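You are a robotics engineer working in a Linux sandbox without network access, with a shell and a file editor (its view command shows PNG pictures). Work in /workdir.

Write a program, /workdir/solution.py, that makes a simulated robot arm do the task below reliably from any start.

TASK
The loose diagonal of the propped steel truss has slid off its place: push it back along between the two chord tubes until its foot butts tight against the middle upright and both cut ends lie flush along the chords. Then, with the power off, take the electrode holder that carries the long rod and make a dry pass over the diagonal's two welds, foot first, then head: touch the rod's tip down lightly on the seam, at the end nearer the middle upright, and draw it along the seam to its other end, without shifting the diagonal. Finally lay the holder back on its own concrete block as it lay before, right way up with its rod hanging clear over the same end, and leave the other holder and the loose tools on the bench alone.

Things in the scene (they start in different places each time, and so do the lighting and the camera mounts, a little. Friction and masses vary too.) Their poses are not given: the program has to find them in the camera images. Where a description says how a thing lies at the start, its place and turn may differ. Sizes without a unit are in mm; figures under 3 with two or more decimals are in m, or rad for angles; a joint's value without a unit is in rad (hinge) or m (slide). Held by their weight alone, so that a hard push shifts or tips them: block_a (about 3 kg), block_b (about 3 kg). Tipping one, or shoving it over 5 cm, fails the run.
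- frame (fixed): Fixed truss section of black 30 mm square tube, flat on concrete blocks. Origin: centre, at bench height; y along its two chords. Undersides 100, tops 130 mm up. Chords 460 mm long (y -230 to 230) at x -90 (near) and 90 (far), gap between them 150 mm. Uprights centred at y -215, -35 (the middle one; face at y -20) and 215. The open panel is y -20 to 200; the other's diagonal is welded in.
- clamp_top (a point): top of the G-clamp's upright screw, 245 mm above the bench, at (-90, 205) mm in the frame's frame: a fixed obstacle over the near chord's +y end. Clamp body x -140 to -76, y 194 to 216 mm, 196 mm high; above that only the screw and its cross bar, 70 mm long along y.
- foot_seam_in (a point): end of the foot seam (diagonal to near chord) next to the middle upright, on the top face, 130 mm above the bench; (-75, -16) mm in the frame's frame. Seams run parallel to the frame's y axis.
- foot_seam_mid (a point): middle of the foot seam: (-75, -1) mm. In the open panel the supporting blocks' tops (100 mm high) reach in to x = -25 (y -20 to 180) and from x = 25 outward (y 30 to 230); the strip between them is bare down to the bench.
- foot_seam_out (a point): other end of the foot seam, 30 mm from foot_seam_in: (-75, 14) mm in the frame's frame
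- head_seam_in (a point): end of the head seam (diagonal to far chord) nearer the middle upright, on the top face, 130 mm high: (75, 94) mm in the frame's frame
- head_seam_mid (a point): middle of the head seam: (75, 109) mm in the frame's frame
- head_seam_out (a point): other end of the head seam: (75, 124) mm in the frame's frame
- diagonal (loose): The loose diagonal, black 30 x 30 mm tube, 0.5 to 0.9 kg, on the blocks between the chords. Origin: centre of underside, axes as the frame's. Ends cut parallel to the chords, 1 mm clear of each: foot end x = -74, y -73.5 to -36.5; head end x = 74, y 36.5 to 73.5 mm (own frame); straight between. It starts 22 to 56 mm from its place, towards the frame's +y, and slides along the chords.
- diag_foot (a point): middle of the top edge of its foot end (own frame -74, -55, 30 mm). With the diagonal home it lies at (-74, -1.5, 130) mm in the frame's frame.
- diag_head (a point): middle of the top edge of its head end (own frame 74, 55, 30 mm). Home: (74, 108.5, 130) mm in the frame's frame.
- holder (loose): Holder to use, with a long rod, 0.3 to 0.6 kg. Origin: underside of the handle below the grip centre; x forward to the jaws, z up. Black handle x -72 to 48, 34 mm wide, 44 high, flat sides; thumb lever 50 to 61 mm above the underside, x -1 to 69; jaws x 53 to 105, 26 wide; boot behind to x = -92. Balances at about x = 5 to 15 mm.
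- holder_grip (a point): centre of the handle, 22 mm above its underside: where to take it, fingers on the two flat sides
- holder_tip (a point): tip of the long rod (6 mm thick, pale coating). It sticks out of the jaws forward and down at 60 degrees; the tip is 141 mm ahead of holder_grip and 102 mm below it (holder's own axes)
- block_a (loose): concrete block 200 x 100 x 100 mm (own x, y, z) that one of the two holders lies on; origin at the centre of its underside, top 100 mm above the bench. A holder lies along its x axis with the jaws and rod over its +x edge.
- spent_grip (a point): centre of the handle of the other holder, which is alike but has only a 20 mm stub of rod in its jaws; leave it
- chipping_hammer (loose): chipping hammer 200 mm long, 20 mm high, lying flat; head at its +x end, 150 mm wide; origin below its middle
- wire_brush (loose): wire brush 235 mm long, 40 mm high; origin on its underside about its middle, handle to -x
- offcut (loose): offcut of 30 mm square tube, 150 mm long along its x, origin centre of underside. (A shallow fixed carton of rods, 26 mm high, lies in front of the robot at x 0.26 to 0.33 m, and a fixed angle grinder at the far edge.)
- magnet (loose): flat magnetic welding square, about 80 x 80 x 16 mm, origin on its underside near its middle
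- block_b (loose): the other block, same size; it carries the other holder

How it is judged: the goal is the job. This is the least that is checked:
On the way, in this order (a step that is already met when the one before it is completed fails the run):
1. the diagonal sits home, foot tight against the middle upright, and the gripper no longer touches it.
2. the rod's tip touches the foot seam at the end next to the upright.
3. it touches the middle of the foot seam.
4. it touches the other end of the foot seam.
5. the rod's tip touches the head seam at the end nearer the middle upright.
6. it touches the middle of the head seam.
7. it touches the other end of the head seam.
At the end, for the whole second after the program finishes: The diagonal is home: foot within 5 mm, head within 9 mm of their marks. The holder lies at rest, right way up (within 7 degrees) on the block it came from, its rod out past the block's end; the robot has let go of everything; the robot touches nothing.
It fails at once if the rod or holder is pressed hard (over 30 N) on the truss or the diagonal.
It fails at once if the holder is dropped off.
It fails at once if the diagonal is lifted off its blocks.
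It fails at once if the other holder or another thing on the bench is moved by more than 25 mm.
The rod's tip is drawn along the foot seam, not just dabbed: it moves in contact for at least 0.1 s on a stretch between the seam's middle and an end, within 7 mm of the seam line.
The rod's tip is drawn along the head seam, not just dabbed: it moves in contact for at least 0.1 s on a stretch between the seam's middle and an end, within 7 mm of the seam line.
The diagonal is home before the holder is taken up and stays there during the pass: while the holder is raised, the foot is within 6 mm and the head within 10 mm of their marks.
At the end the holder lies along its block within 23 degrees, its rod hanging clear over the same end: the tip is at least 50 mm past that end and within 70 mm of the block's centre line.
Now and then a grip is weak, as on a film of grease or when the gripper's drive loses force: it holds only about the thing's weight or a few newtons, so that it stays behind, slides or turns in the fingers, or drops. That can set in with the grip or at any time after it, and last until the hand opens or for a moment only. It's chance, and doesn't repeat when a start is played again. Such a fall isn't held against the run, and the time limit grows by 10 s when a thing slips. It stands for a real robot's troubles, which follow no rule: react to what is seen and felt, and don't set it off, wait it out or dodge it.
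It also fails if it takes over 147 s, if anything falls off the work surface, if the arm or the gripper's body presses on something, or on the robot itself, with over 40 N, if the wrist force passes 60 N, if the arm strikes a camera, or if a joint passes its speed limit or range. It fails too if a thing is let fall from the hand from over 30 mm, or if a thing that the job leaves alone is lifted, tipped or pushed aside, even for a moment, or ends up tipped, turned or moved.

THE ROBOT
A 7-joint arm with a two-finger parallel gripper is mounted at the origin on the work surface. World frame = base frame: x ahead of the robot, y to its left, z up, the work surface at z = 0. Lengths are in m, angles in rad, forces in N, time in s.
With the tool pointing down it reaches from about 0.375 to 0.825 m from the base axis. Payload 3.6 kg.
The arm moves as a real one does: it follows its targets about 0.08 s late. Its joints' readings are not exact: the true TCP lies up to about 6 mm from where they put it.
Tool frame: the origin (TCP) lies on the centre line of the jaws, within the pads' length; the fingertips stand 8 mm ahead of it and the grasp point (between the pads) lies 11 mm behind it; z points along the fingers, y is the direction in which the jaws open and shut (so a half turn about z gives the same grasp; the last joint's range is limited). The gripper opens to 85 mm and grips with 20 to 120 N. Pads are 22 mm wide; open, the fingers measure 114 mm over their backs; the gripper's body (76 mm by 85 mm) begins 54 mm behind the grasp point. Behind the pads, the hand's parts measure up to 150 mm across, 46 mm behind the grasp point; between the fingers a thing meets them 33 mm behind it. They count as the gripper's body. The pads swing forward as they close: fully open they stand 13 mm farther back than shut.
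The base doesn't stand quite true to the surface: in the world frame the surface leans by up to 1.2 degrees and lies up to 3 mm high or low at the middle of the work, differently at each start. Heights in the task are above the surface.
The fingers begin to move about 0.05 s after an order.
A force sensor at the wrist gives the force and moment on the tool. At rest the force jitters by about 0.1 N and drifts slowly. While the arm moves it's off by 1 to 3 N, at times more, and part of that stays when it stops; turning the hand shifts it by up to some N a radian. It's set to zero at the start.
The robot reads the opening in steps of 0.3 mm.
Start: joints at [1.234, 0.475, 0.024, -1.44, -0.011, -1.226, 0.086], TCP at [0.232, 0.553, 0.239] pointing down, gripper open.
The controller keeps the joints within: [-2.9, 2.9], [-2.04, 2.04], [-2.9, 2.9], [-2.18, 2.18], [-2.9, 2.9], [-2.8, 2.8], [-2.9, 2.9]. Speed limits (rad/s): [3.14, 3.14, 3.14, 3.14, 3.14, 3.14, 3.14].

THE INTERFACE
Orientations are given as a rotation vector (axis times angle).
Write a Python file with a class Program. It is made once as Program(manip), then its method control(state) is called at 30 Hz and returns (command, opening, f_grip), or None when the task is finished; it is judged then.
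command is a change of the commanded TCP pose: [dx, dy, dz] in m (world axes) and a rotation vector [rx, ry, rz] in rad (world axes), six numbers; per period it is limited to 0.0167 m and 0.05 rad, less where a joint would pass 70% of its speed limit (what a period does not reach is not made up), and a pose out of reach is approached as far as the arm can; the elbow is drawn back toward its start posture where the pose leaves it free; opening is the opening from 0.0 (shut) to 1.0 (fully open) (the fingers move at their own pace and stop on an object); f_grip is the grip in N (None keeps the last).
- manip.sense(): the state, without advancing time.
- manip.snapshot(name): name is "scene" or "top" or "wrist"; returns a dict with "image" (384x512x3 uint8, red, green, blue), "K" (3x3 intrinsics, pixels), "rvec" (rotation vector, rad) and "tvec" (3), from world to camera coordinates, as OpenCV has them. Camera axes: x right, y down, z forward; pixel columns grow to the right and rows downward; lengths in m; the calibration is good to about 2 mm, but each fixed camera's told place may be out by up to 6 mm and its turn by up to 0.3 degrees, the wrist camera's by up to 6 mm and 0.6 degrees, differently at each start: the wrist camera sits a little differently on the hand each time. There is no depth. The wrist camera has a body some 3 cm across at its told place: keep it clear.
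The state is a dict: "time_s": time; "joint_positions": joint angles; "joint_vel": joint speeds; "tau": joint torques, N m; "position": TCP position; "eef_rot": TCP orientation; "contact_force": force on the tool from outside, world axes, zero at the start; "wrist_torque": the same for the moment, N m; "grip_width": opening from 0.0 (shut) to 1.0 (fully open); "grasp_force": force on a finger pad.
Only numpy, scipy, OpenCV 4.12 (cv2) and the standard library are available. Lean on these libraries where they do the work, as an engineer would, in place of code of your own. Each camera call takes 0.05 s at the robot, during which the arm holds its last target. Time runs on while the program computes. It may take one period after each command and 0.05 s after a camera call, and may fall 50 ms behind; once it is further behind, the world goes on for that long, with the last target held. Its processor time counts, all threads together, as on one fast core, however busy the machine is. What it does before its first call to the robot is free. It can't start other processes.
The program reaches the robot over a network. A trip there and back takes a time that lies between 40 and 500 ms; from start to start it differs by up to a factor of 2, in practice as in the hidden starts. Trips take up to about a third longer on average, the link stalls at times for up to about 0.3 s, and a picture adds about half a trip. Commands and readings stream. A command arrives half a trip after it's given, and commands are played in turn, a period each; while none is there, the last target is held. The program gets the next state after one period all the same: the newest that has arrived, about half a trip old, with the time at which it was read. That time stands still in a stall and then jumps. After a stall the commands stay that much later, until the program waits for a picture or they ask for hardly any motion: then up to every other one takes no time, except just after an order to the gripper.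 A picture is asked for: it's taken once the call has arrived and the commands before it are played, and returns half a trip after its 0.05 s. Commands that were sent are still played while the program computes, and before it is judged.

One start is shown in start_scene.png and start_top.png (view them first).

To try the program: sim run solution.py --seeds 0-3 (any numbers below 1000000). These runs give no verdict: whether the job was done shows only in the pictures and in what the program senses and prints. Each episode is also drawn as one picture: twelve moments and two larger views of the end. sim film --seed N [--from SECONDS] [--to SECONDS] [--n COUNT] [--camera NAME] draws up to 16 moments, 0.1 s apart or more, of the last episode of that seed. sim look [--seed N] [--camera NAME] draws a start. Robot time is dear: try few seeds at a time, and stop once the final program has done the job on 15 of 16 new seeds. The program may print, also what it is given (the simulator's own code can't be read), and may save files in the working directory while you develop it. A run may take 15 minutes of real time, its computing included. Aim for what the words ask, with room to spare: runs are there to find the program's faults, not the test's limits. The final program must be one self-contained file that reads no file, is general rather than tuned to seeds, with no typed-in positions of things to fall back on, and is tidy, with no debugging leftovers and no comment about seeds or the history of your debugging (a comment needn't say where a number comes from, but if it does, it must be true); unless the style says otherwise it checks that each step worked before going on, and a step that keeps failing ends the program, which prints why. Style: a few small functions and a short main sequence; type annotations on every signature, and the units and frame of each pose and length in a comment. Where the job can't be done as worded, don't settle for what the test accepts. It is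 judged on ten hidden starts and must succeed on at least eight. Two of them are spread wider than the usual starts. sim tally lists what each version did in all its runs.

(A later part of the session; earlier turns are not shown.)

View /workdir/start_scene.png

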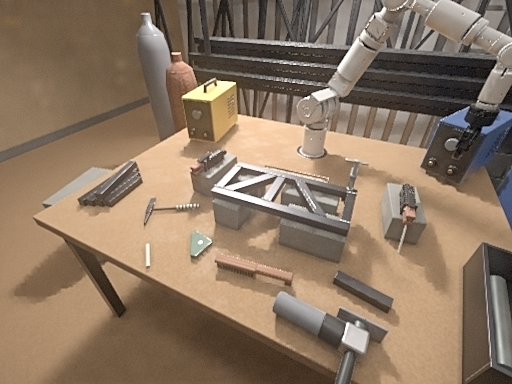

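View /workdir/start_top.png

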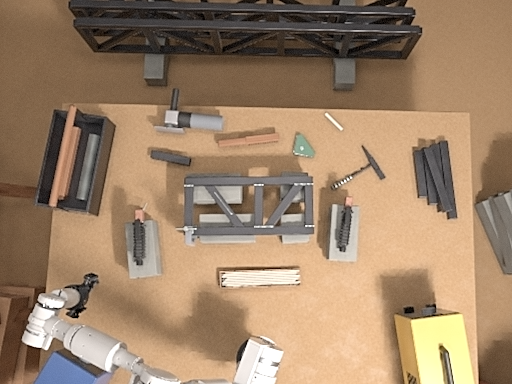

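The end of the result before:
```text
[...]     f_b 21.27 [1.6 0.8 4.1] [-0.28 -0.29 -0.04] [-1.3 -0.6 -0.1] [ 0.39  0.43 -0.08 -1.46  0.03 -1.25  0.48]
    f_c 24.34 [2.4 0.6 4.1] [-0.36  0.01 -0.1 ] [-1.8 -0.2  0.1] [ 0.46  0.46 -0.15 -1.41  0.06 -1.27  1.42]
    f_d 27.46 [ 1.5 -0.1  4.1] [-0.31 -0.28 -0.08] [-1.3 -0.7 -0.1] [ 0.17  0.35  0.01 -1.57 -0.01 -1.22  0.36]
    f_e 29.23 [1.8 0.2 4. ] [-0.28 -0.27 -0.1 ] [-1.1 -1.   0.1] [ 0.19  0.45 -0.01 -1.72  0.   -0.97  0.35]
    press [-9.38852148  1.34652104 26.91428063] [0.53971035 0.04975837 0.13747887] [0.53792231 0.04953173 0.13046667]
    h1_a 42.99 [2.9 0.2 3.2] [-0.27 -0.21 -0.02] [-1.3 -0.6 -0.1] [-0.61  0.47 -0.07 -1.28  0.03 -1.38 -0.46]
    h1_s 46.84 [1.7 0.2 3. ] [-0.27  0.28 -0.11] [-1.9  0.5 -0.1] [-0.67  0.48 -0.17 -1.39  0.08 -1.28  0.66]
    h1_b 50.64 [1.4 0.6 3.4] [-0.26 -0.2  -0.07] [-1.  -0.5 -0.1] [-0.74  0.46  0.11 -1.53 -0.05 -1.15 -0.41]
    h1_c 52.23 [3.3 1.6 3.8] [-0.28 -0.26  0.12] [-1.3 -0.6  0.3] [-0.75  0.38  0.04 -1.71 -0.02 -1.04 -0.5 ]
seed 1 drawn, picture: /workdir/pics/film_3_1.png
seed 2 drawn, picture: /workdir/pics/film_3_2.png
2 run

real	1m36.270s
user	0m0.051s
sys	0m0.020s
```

```bash
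cd /workdir; cat > dev/v.py <<'E'
import pickle,glob,cv2,numpy as np,sys
np.set_printoptions(precision=2,suppress=True,linewidth=200)
fs=sorted(glob.glob('dev/q_*'))
for n,f in enumerate(fs):
    shots,log,info=pickle.load(open(f,'rb'))
    ims=[]
    for tag,c,sh,st in shots[2:]:
        im=sh['image'][...,::-1].copy();cv2.putText(im,tag,(5,20),0,0.7,(0,255,255),2);ims.append(im)
    while len(ims)%4: ims.append(ims[0]*0)
    cv2.imwrite(f'dev/m{n}.png',np.vstack([np.hstack(ims[i:i+4]) for i in range(0,len(ims),4)]))
    k=[i for i,(st,c) in enumerate(log) if c[2,3]<0.1365]
    for i in k[::3]: print(i,log[i][0]['time_s'],log[i][1][:3,3]*1e3,log[i][0]['position']*1e3,log[i][0]['contact_force'],log[i][0]['wrist_torque'])
E
python3 dev/v.py
```

View /workdir/dev/m0.png

View /workdir/dev/m1.png

```text
737 31.6917 [626.08 -74.47 136.47] [631.07 -74.95 142.47] [-2.49 -0.56 -0.1 ] [-0.01 -0.01  0.01]
740 31.85 [626.08 -74.47 136.07] [631.08 -74.94 141.85] [-2.34 -0.3   0.1 ] [-0.01 -0.01 -0.01]
743 31.95 [626.08 -74.47 135.67] [631.08 -74.94 141.45] [-2.36 -0.42  0.01] [-0.02 -0.   -0.01]
746 32.05 [626.08 -74.47 135.27] [631.06 -74.94 141.02] [-2.26 -0.53 -0.04] [-0.01  0.   -0.02]
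749 32.1667 [626.08 -74.47 134.87] [631.07 -74.93 140.56] [-2.15 -0.3   0.3 ] [-0.01 -0.   -0.02]
752 32.2583 [626.08 -74.47 134.47] [631.08 -74.93 140.22] [-2.45 -0.45 -0.13] [-0.01 -0.   -0.01]
755 32.35 [626.08 -74.47 134.07] [631.07 -74.96 139.84] [-2.31 -0.43  0.21] [-0.01 -0.01 -0.01]
758 32.4583 [626.08 -74.47 133.67] [631.07 -74.94 139.41] [-2.47 -0.25  0.08] [-0.02  0.01 -0.01]
761 32.55 [626.08 -74.47 133.27] [631.07 -74.94 139.04] [-2.42 -0.46  0.16] [-0.01 -0.   -0.  ]
764 32.6333 [626.08 -74.47 132.87] [631.07 -74.95 138.71] [-2.32 -0.59  0.05] [-0.02 -0.   -0.01]
767 32.75 [626.08 -74.47 132.47] [631.07 -74.95 138.25] [-2.53 -0.72  0.2 ] [-0.01  0.01 -0.  ]
770 32.8083 [626.08 -74.47 132.07] [631.08 -74.95 138.01] [-2.08 -0.32  0.19] [-0.02  0.   -0.02]
773 32.95 [626.08 -74.47 131.67] [631.08 -74.95 137.44] [-2.45 -0.34  0.43] [-0.02  0.   -0.  ]
776 33.0333 [626.08 -74.47 131.27] [631.07 -74.95 137.1 ] [-2.23 -0.6   0.03] [-0.01  0.01 -0.01]
779 33.125 [626.08 -74.47 131.  ] [631.09 -74.94 136.82] [-2.82 -0.24  1.83] [0.04 0.09 0.  ]
782 33.2333 [626.08 -74.47 131.  ] [631.09 -74.95 136.76] [-3.73 -0.17  4.55] [ 0.06  0.3  -0.02]
785 33.3583 [626.08 -74.47 131.  ] [631.1  -74.94 136.7 ] [-5.06  0.11  8.54] [ 0.08  0.55 -0.01]
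788 33.4417 [626.08 -74.47 131.  ] [631.1  -74.95 136.66] [-5.48  0.25  9.97] [ 0.09  0.68 -0.01]
791 33.5417 [626.08 -74.47 131.  ] [631.11 -74.95 136.64] [-6.48  0.55 12.64] [ 0.13  0.86 -0.03]
794 33.6583 [626.08 -74.47 131.  ] [631.11 -74.92 136.62] [-6.6   0.29 12.97] [ 0.11  0.92 -0.  ]
797 33.7333 [626.08 -74.47 131.  ] [631.1  -74.94 136.63] [-6.83  0.18 12.91] [ 0.13  0.91 -0.02]
800 33.8333 [626.08 -74.47 131.  ] [631.11 -74.93 136.66] [-6.61  0.23 12.59] [ 0.13  0.9  -0.02]
803 33.9167 [626.08 -74.47 131.  ] [631.12 -74.94 136.65] [-6.68  0.28 12.7 ] [ 0.13  0.9  -0.01]
806 34.0583 [626.08 -74.47 131.  ] [631.09 -74.94 136.64] [-6.15  0.18 12.62] [ 0.1   0.81 -0.03]
809 34.1583 [626.08 -74.47 131.  ] [631.12 -74.94 136.66] [-6.45  0.04 12.58] [ 0.12  0.87 -0.03]
812 34.2583 [626.08 -74.47 131.  ] [631.12 -74.93 136.66] [-6.28  0.06 12.42] [ 0.12  0.85 -0.02]
815 34.3667 [626.08 -74.47 131.  ] [631.11 -74.92 136.66] [-6.24 -0.01 12.2 ] [ 0.11  0.81 -0.02]
818 34.425 [626.08 -74.47 131.  ] [631.11 -74.93 136.65] [-5.99  0.01 12.01] [ 0.11  0.79 -0.03]
821 34.55 [626.08 -74.47 131.  ] [631.12 -74.93 136.67] [-6.26 -0.09 11.91] [ 0.06  0.81 -0.02]
824 34.6667 [626.08 -74.47 131.36] [631.11 -74.91 136.66] [-6.23 -0.15 11.67] [ 0.05  0.77 -0.02]
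706 33.8833 [537.92  49.53 136.47] [539.65  49.72 143.5 ] [-1.6  -0.63  0.03] [-0.01  0.   -0.01]
709 33.9833 [537.92  49.53 136.07] [539.68  49.74 143.11] [-0.86 -0.73 -0.05] [-0.   -0.01  0.  ]
712 34.0583 [537.92  49.53 135.67] [539.66  49.73 142.8 ] [-0.94 -0.67  0.15] [ 0.01 -0.01 -0.02]
715 34.1583 [537.92  49.53 135.27] [539.66  49.74 142.4 ] [-1.16 -0.46 -0.25] [ 0.   -0.   -0.03]
718 34.2583 [537.92  49.53 134.87] [539.68  49.75 142.01] [-0.84 -0.46  0.05] [ 0.   -0.01 -0.01]
721 34.325 [537.92  49.53 134.47] [539.67  49.74 141.74] [-1.08 -0.44  0.02] [ 0.02 -0.   -0.02]
724 34.3667 [537.92  49.53 134.07] [539.68  49.73 141.58] [-1.14 -0.32  0.1 ] [-0.   -0.   -0.01]
727 34.4667 [537.92  49.53 133.67] [539.66  49.75 141.16] [-0.91 -0.45 -0.12] [ 0.01 -0.   -0.02]
730 34.6333 [537.92  49.53 133.27] [539.66  49.73 140.5 ] [-1.11 -0.12 -0.11] [ 0.01 -0.   -0.02]
733 34.6833 [537.92  49.53 132.87] [539.68  49.74 140.32] [-1.22 -0.68 -0.2 ] [ 0.02  0.01 -0.01]
736 34.7833 [537.92  49.53 132.47] [539.66  49.74 139.89] [-1.16 -0.95 -0.08] [ 0.01 -0.01 -0.02]
739 34.9833 [537.92  49.53 132.07] [539.67  49.72 139.11] [-1.28 -0.34 -0.29] [-0.    0.   -0.01]
742 35.0583 [537.92  49.53 131.67] [539.67  49.75 138.81] [-1.4  -0.61 -0.3 ] [ 0.    0.01 -0.  ]
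745 35.1917 [537.92  49.53 131.27] [539.67  49.74 138.28] [-1.16 -0.33  0.08] [ 0.01  0.01 -0.02]
748 35.2917 [537.92  49.53 130.87] [539.67  49.76 137.87] [-1.38 -0.51 -0.03] [ 0.01  0.   -0.02]
751 35.3583 [537.92  49.53 130.47] [539.68  49.74 137.75] [-1.48 -0.14  2.02] [ 0.06  0.03 -0.01]
754 35.4583 [537.92  49.53 130.47] [539.7   49.75 137.72] [-3.09  0.05  5.55] [ 0.14  0.36 -0.01]
757 35.5 [537.92  49.53 130.47] [539.69  49.75 137.67] [-3.02  0.31  7.42] [0.15 0.41 0.  ]
760 35.6 [537.92  49.53 130.47] [539.7   49.76 137.63] [-4.12 -0.11 10.95] [ 0.18  0.59 -0.01]
763 35.6917 [537.92  49.53 130.47] [539.71  49.77 137.61] [-4.99  0.32 13.47] [ 0.21  0.79 -0.  ]
766 35.7917 [537.92  49.53 130.47] [539.71  49.75 137.57] [-6.1   0.49 16.82] [ 0.25  1.   -0.  ]
769 35.9583 [537.92  49.53 130.47] [539.71  49.78 137.53] [-8.    0.68 22.31] [ 0.31  1.35 -0.  ]
772 36.0583 [537.92  49.53 130.47] [539.72  49.78 137.51] [-9.09  0.98 25.48] [ 0.35  1.56 -0.02]
775 36.1833 [537.92  49.53 130.47] [539.72  49.77 137.48] [-10.16   1.23  28.12] [ 0.38  1.77 -0.02]
778 36.2833 [537.92  49.53 130.47] [539.7   49.76 137.47] [-10.11   1.3   27.92] [ 0.37  1.76 -0.01]
781 36.3833 [537.92  49.53 130.47] [539.71  49.78 137.47] [-9.99  1.2  27.65] [ 0.36  1.76 -0.01]
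784 36.4833 [537.92  49.53 130.47] [539.72  49.77 137.49] [-10.13   0.84  27.87] [0.35 1.72 0.  ]
787 36.5833 [537.92  49.53 130.47] [539.7   49.75 137.47] [-9.97  1.1  27.54] [0.35 1.72 0.  ]
790 36.6167 [537.92  49.53 130.47] [539.73  49.77 137.5 ] [-10.06   1.12  27.53] [ 0.35  1.72 -0.01]
793 36.7167 [537.92  49.53 130.47] [539.72  49.78 137.49] [-9.88  1.12 27.33] [ 0.36  1.71 -0.01]
796 36.775 [537.92  49.53 130.47] [539.71  49.77 137.48] [-9.81  1.07 27.17] [ 0.35  1.7  -0.  ]
799 37.5917 [537.92  49.53 133.69] [539.7   49.77 137.5 ] [-9.46  0.87 26.4 ] [ 0.35  1.64 -0.  ]
```

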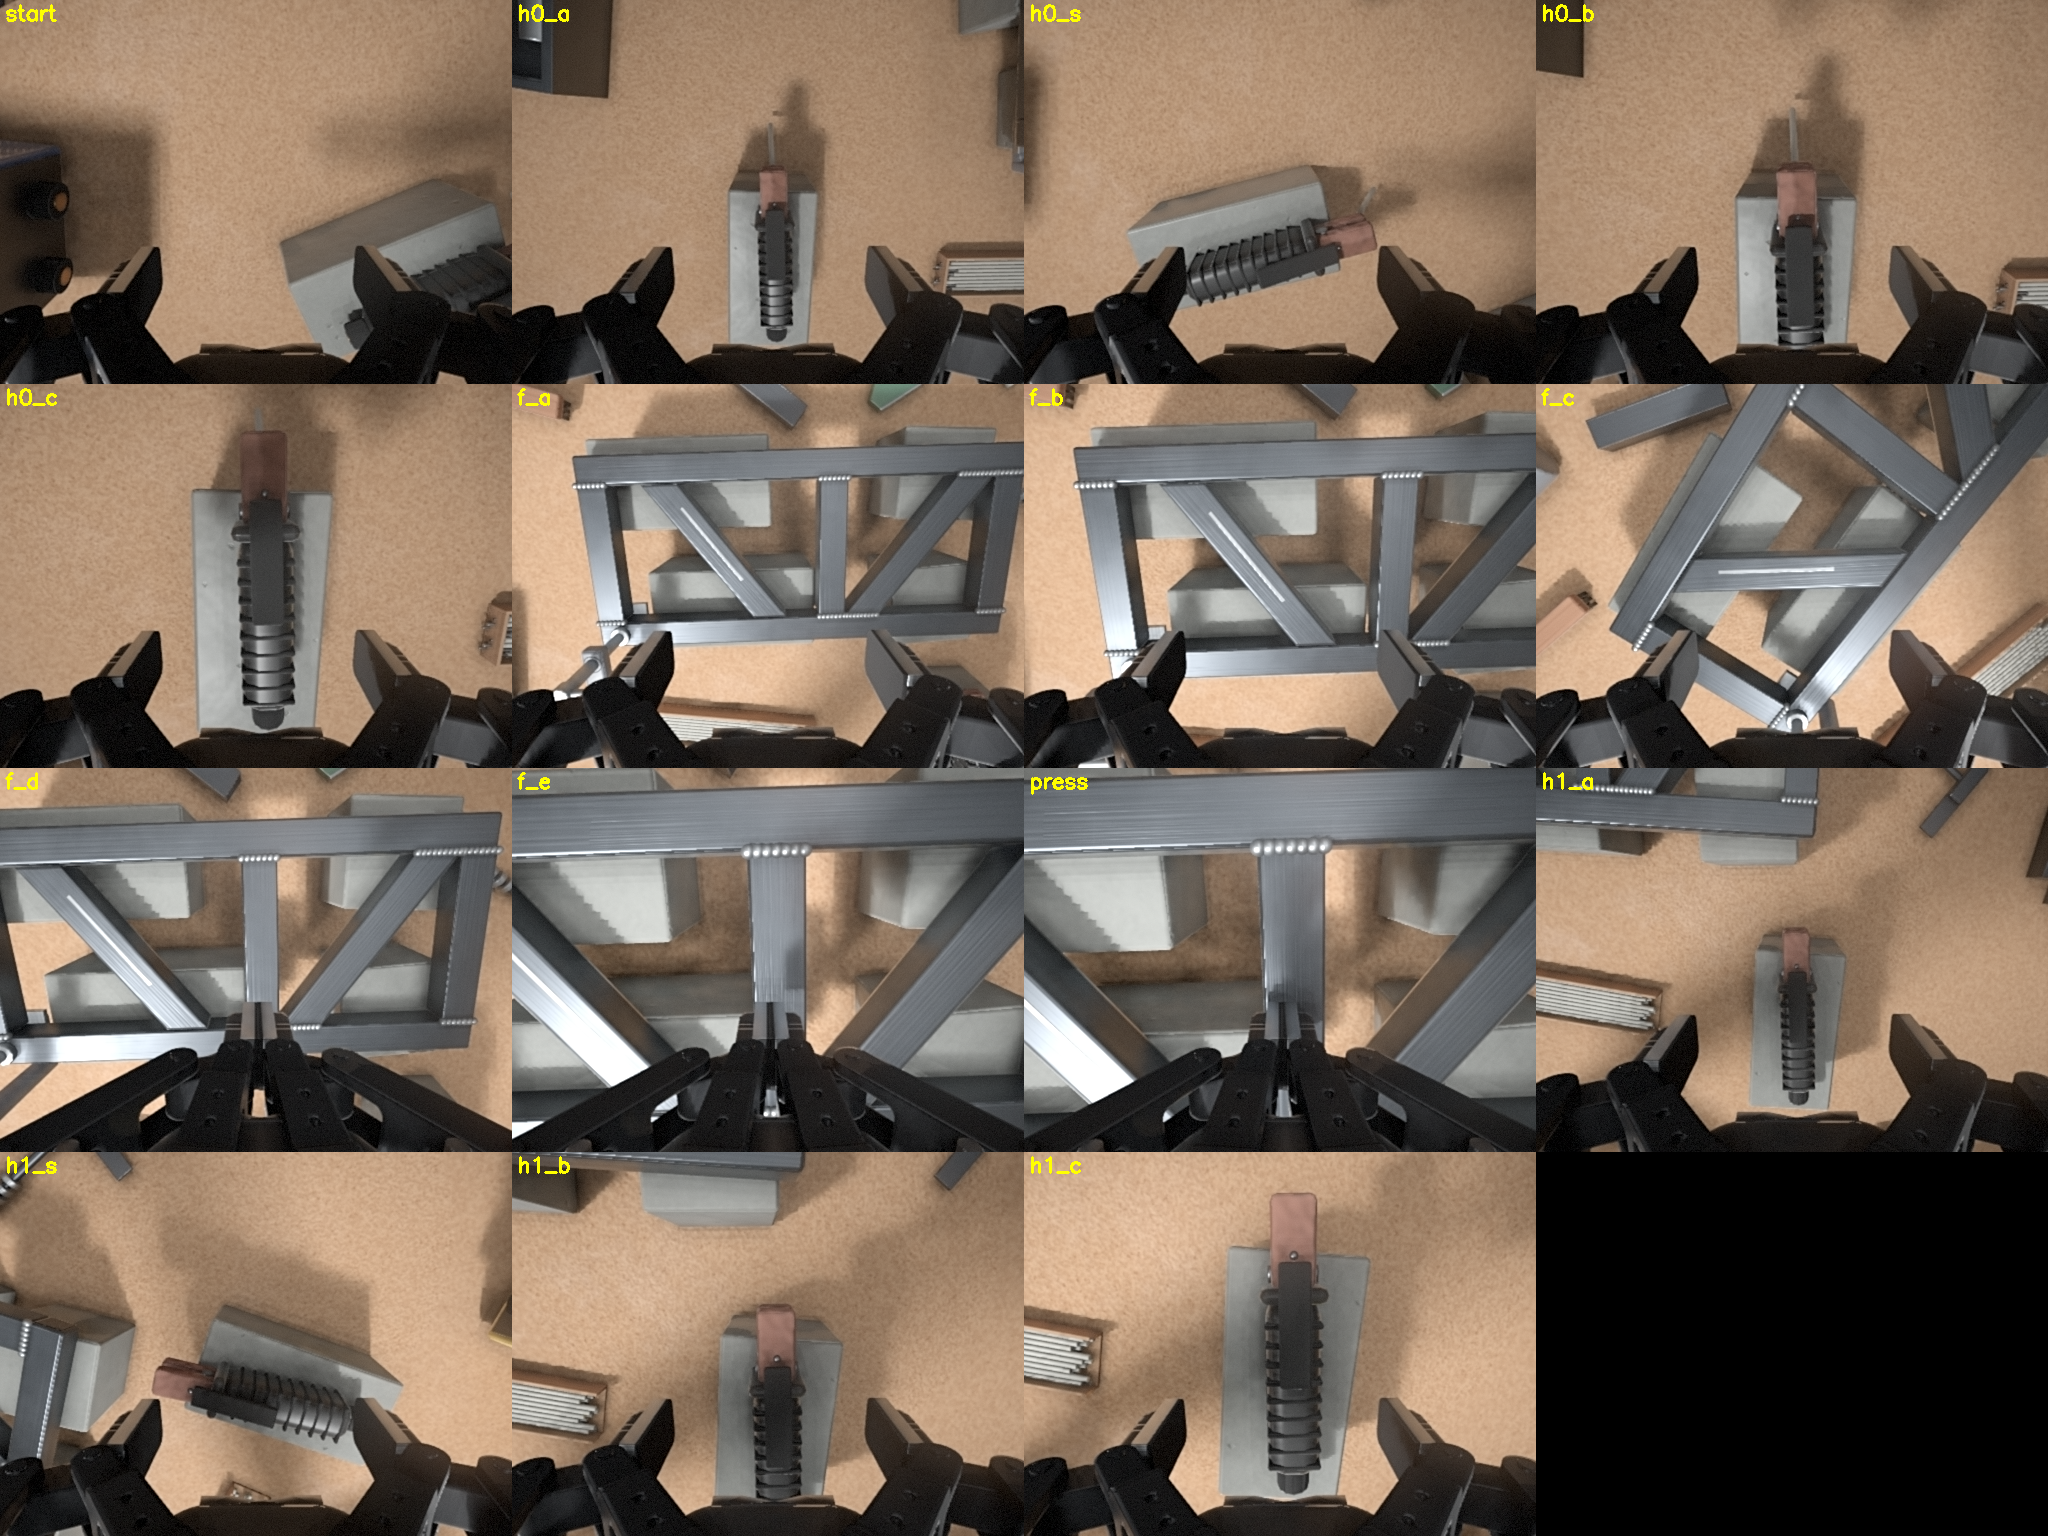

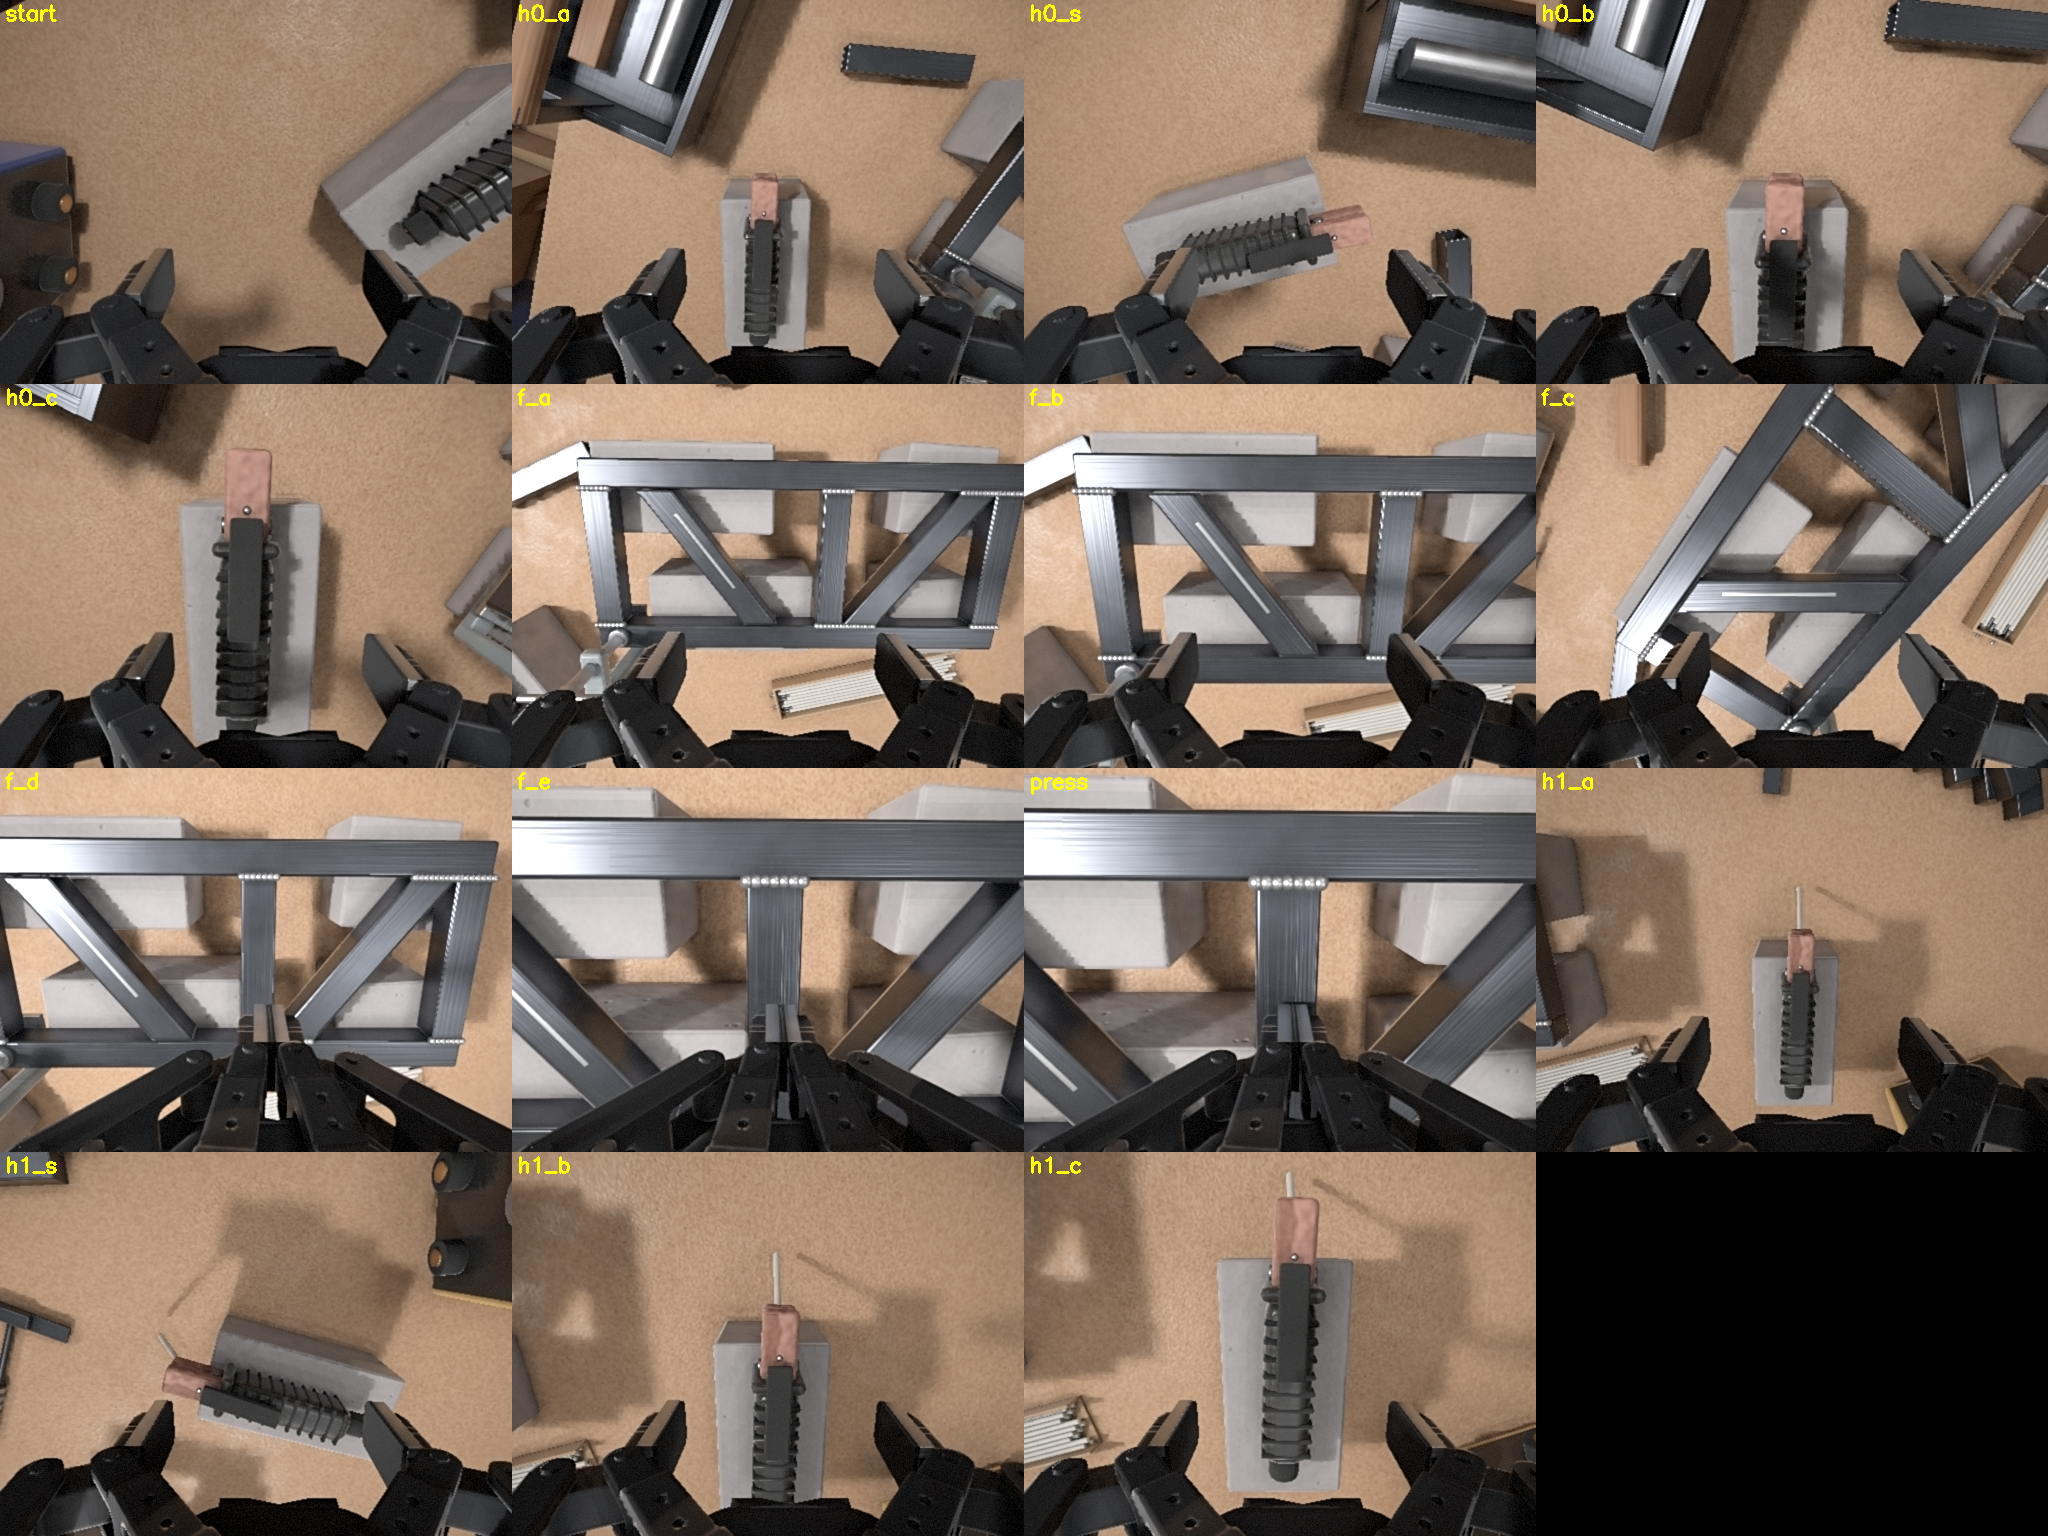

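```bash
cd /workdir; cat > dev/z.py <<'E'
import pickle,glob,cv2,numpy as np,sys
fs=sorted(glob.glob('dev/q_*'))
def get(n,tag):
    return [s for s in pickle.load(open(fs[n],'rb'))[0] if s[0]==tag and s[1]=='wrist'][0]
def crop(n,tag,x,y,w,h,k,g=0.7):
    im=get(n,tag)[2]['image'][y:y+h,x:x+w,::-1]
    im=(255*(im/255.)**g).astype(np.uint8)
    return cv2.resize(im,None,fx=k,fy=k,interpolation=cv2.INTER_CUBIC)
if __name__=='__main__':
    cv2.imwrite('dev/a.png',np.hstack([crop(1,'h1_c',200,0,140,360,4),crop(0,'h0_c',190,0,140,360,4),np.vstack([crop(1,'h1_s',120,160,240,180,4),crop(0,'h0_s',130,160,240,180,4)])]))
    cv2.imwrite('dev/b.png',np.vstack([crop(1,'f_b',0,40,512,320,3,1),crop(0,'start',0,220,512,164,3,0.6)]))
E
python3 dev/z.py
```

View /workdir/dev/a.png

View /workdir/dev/b.png

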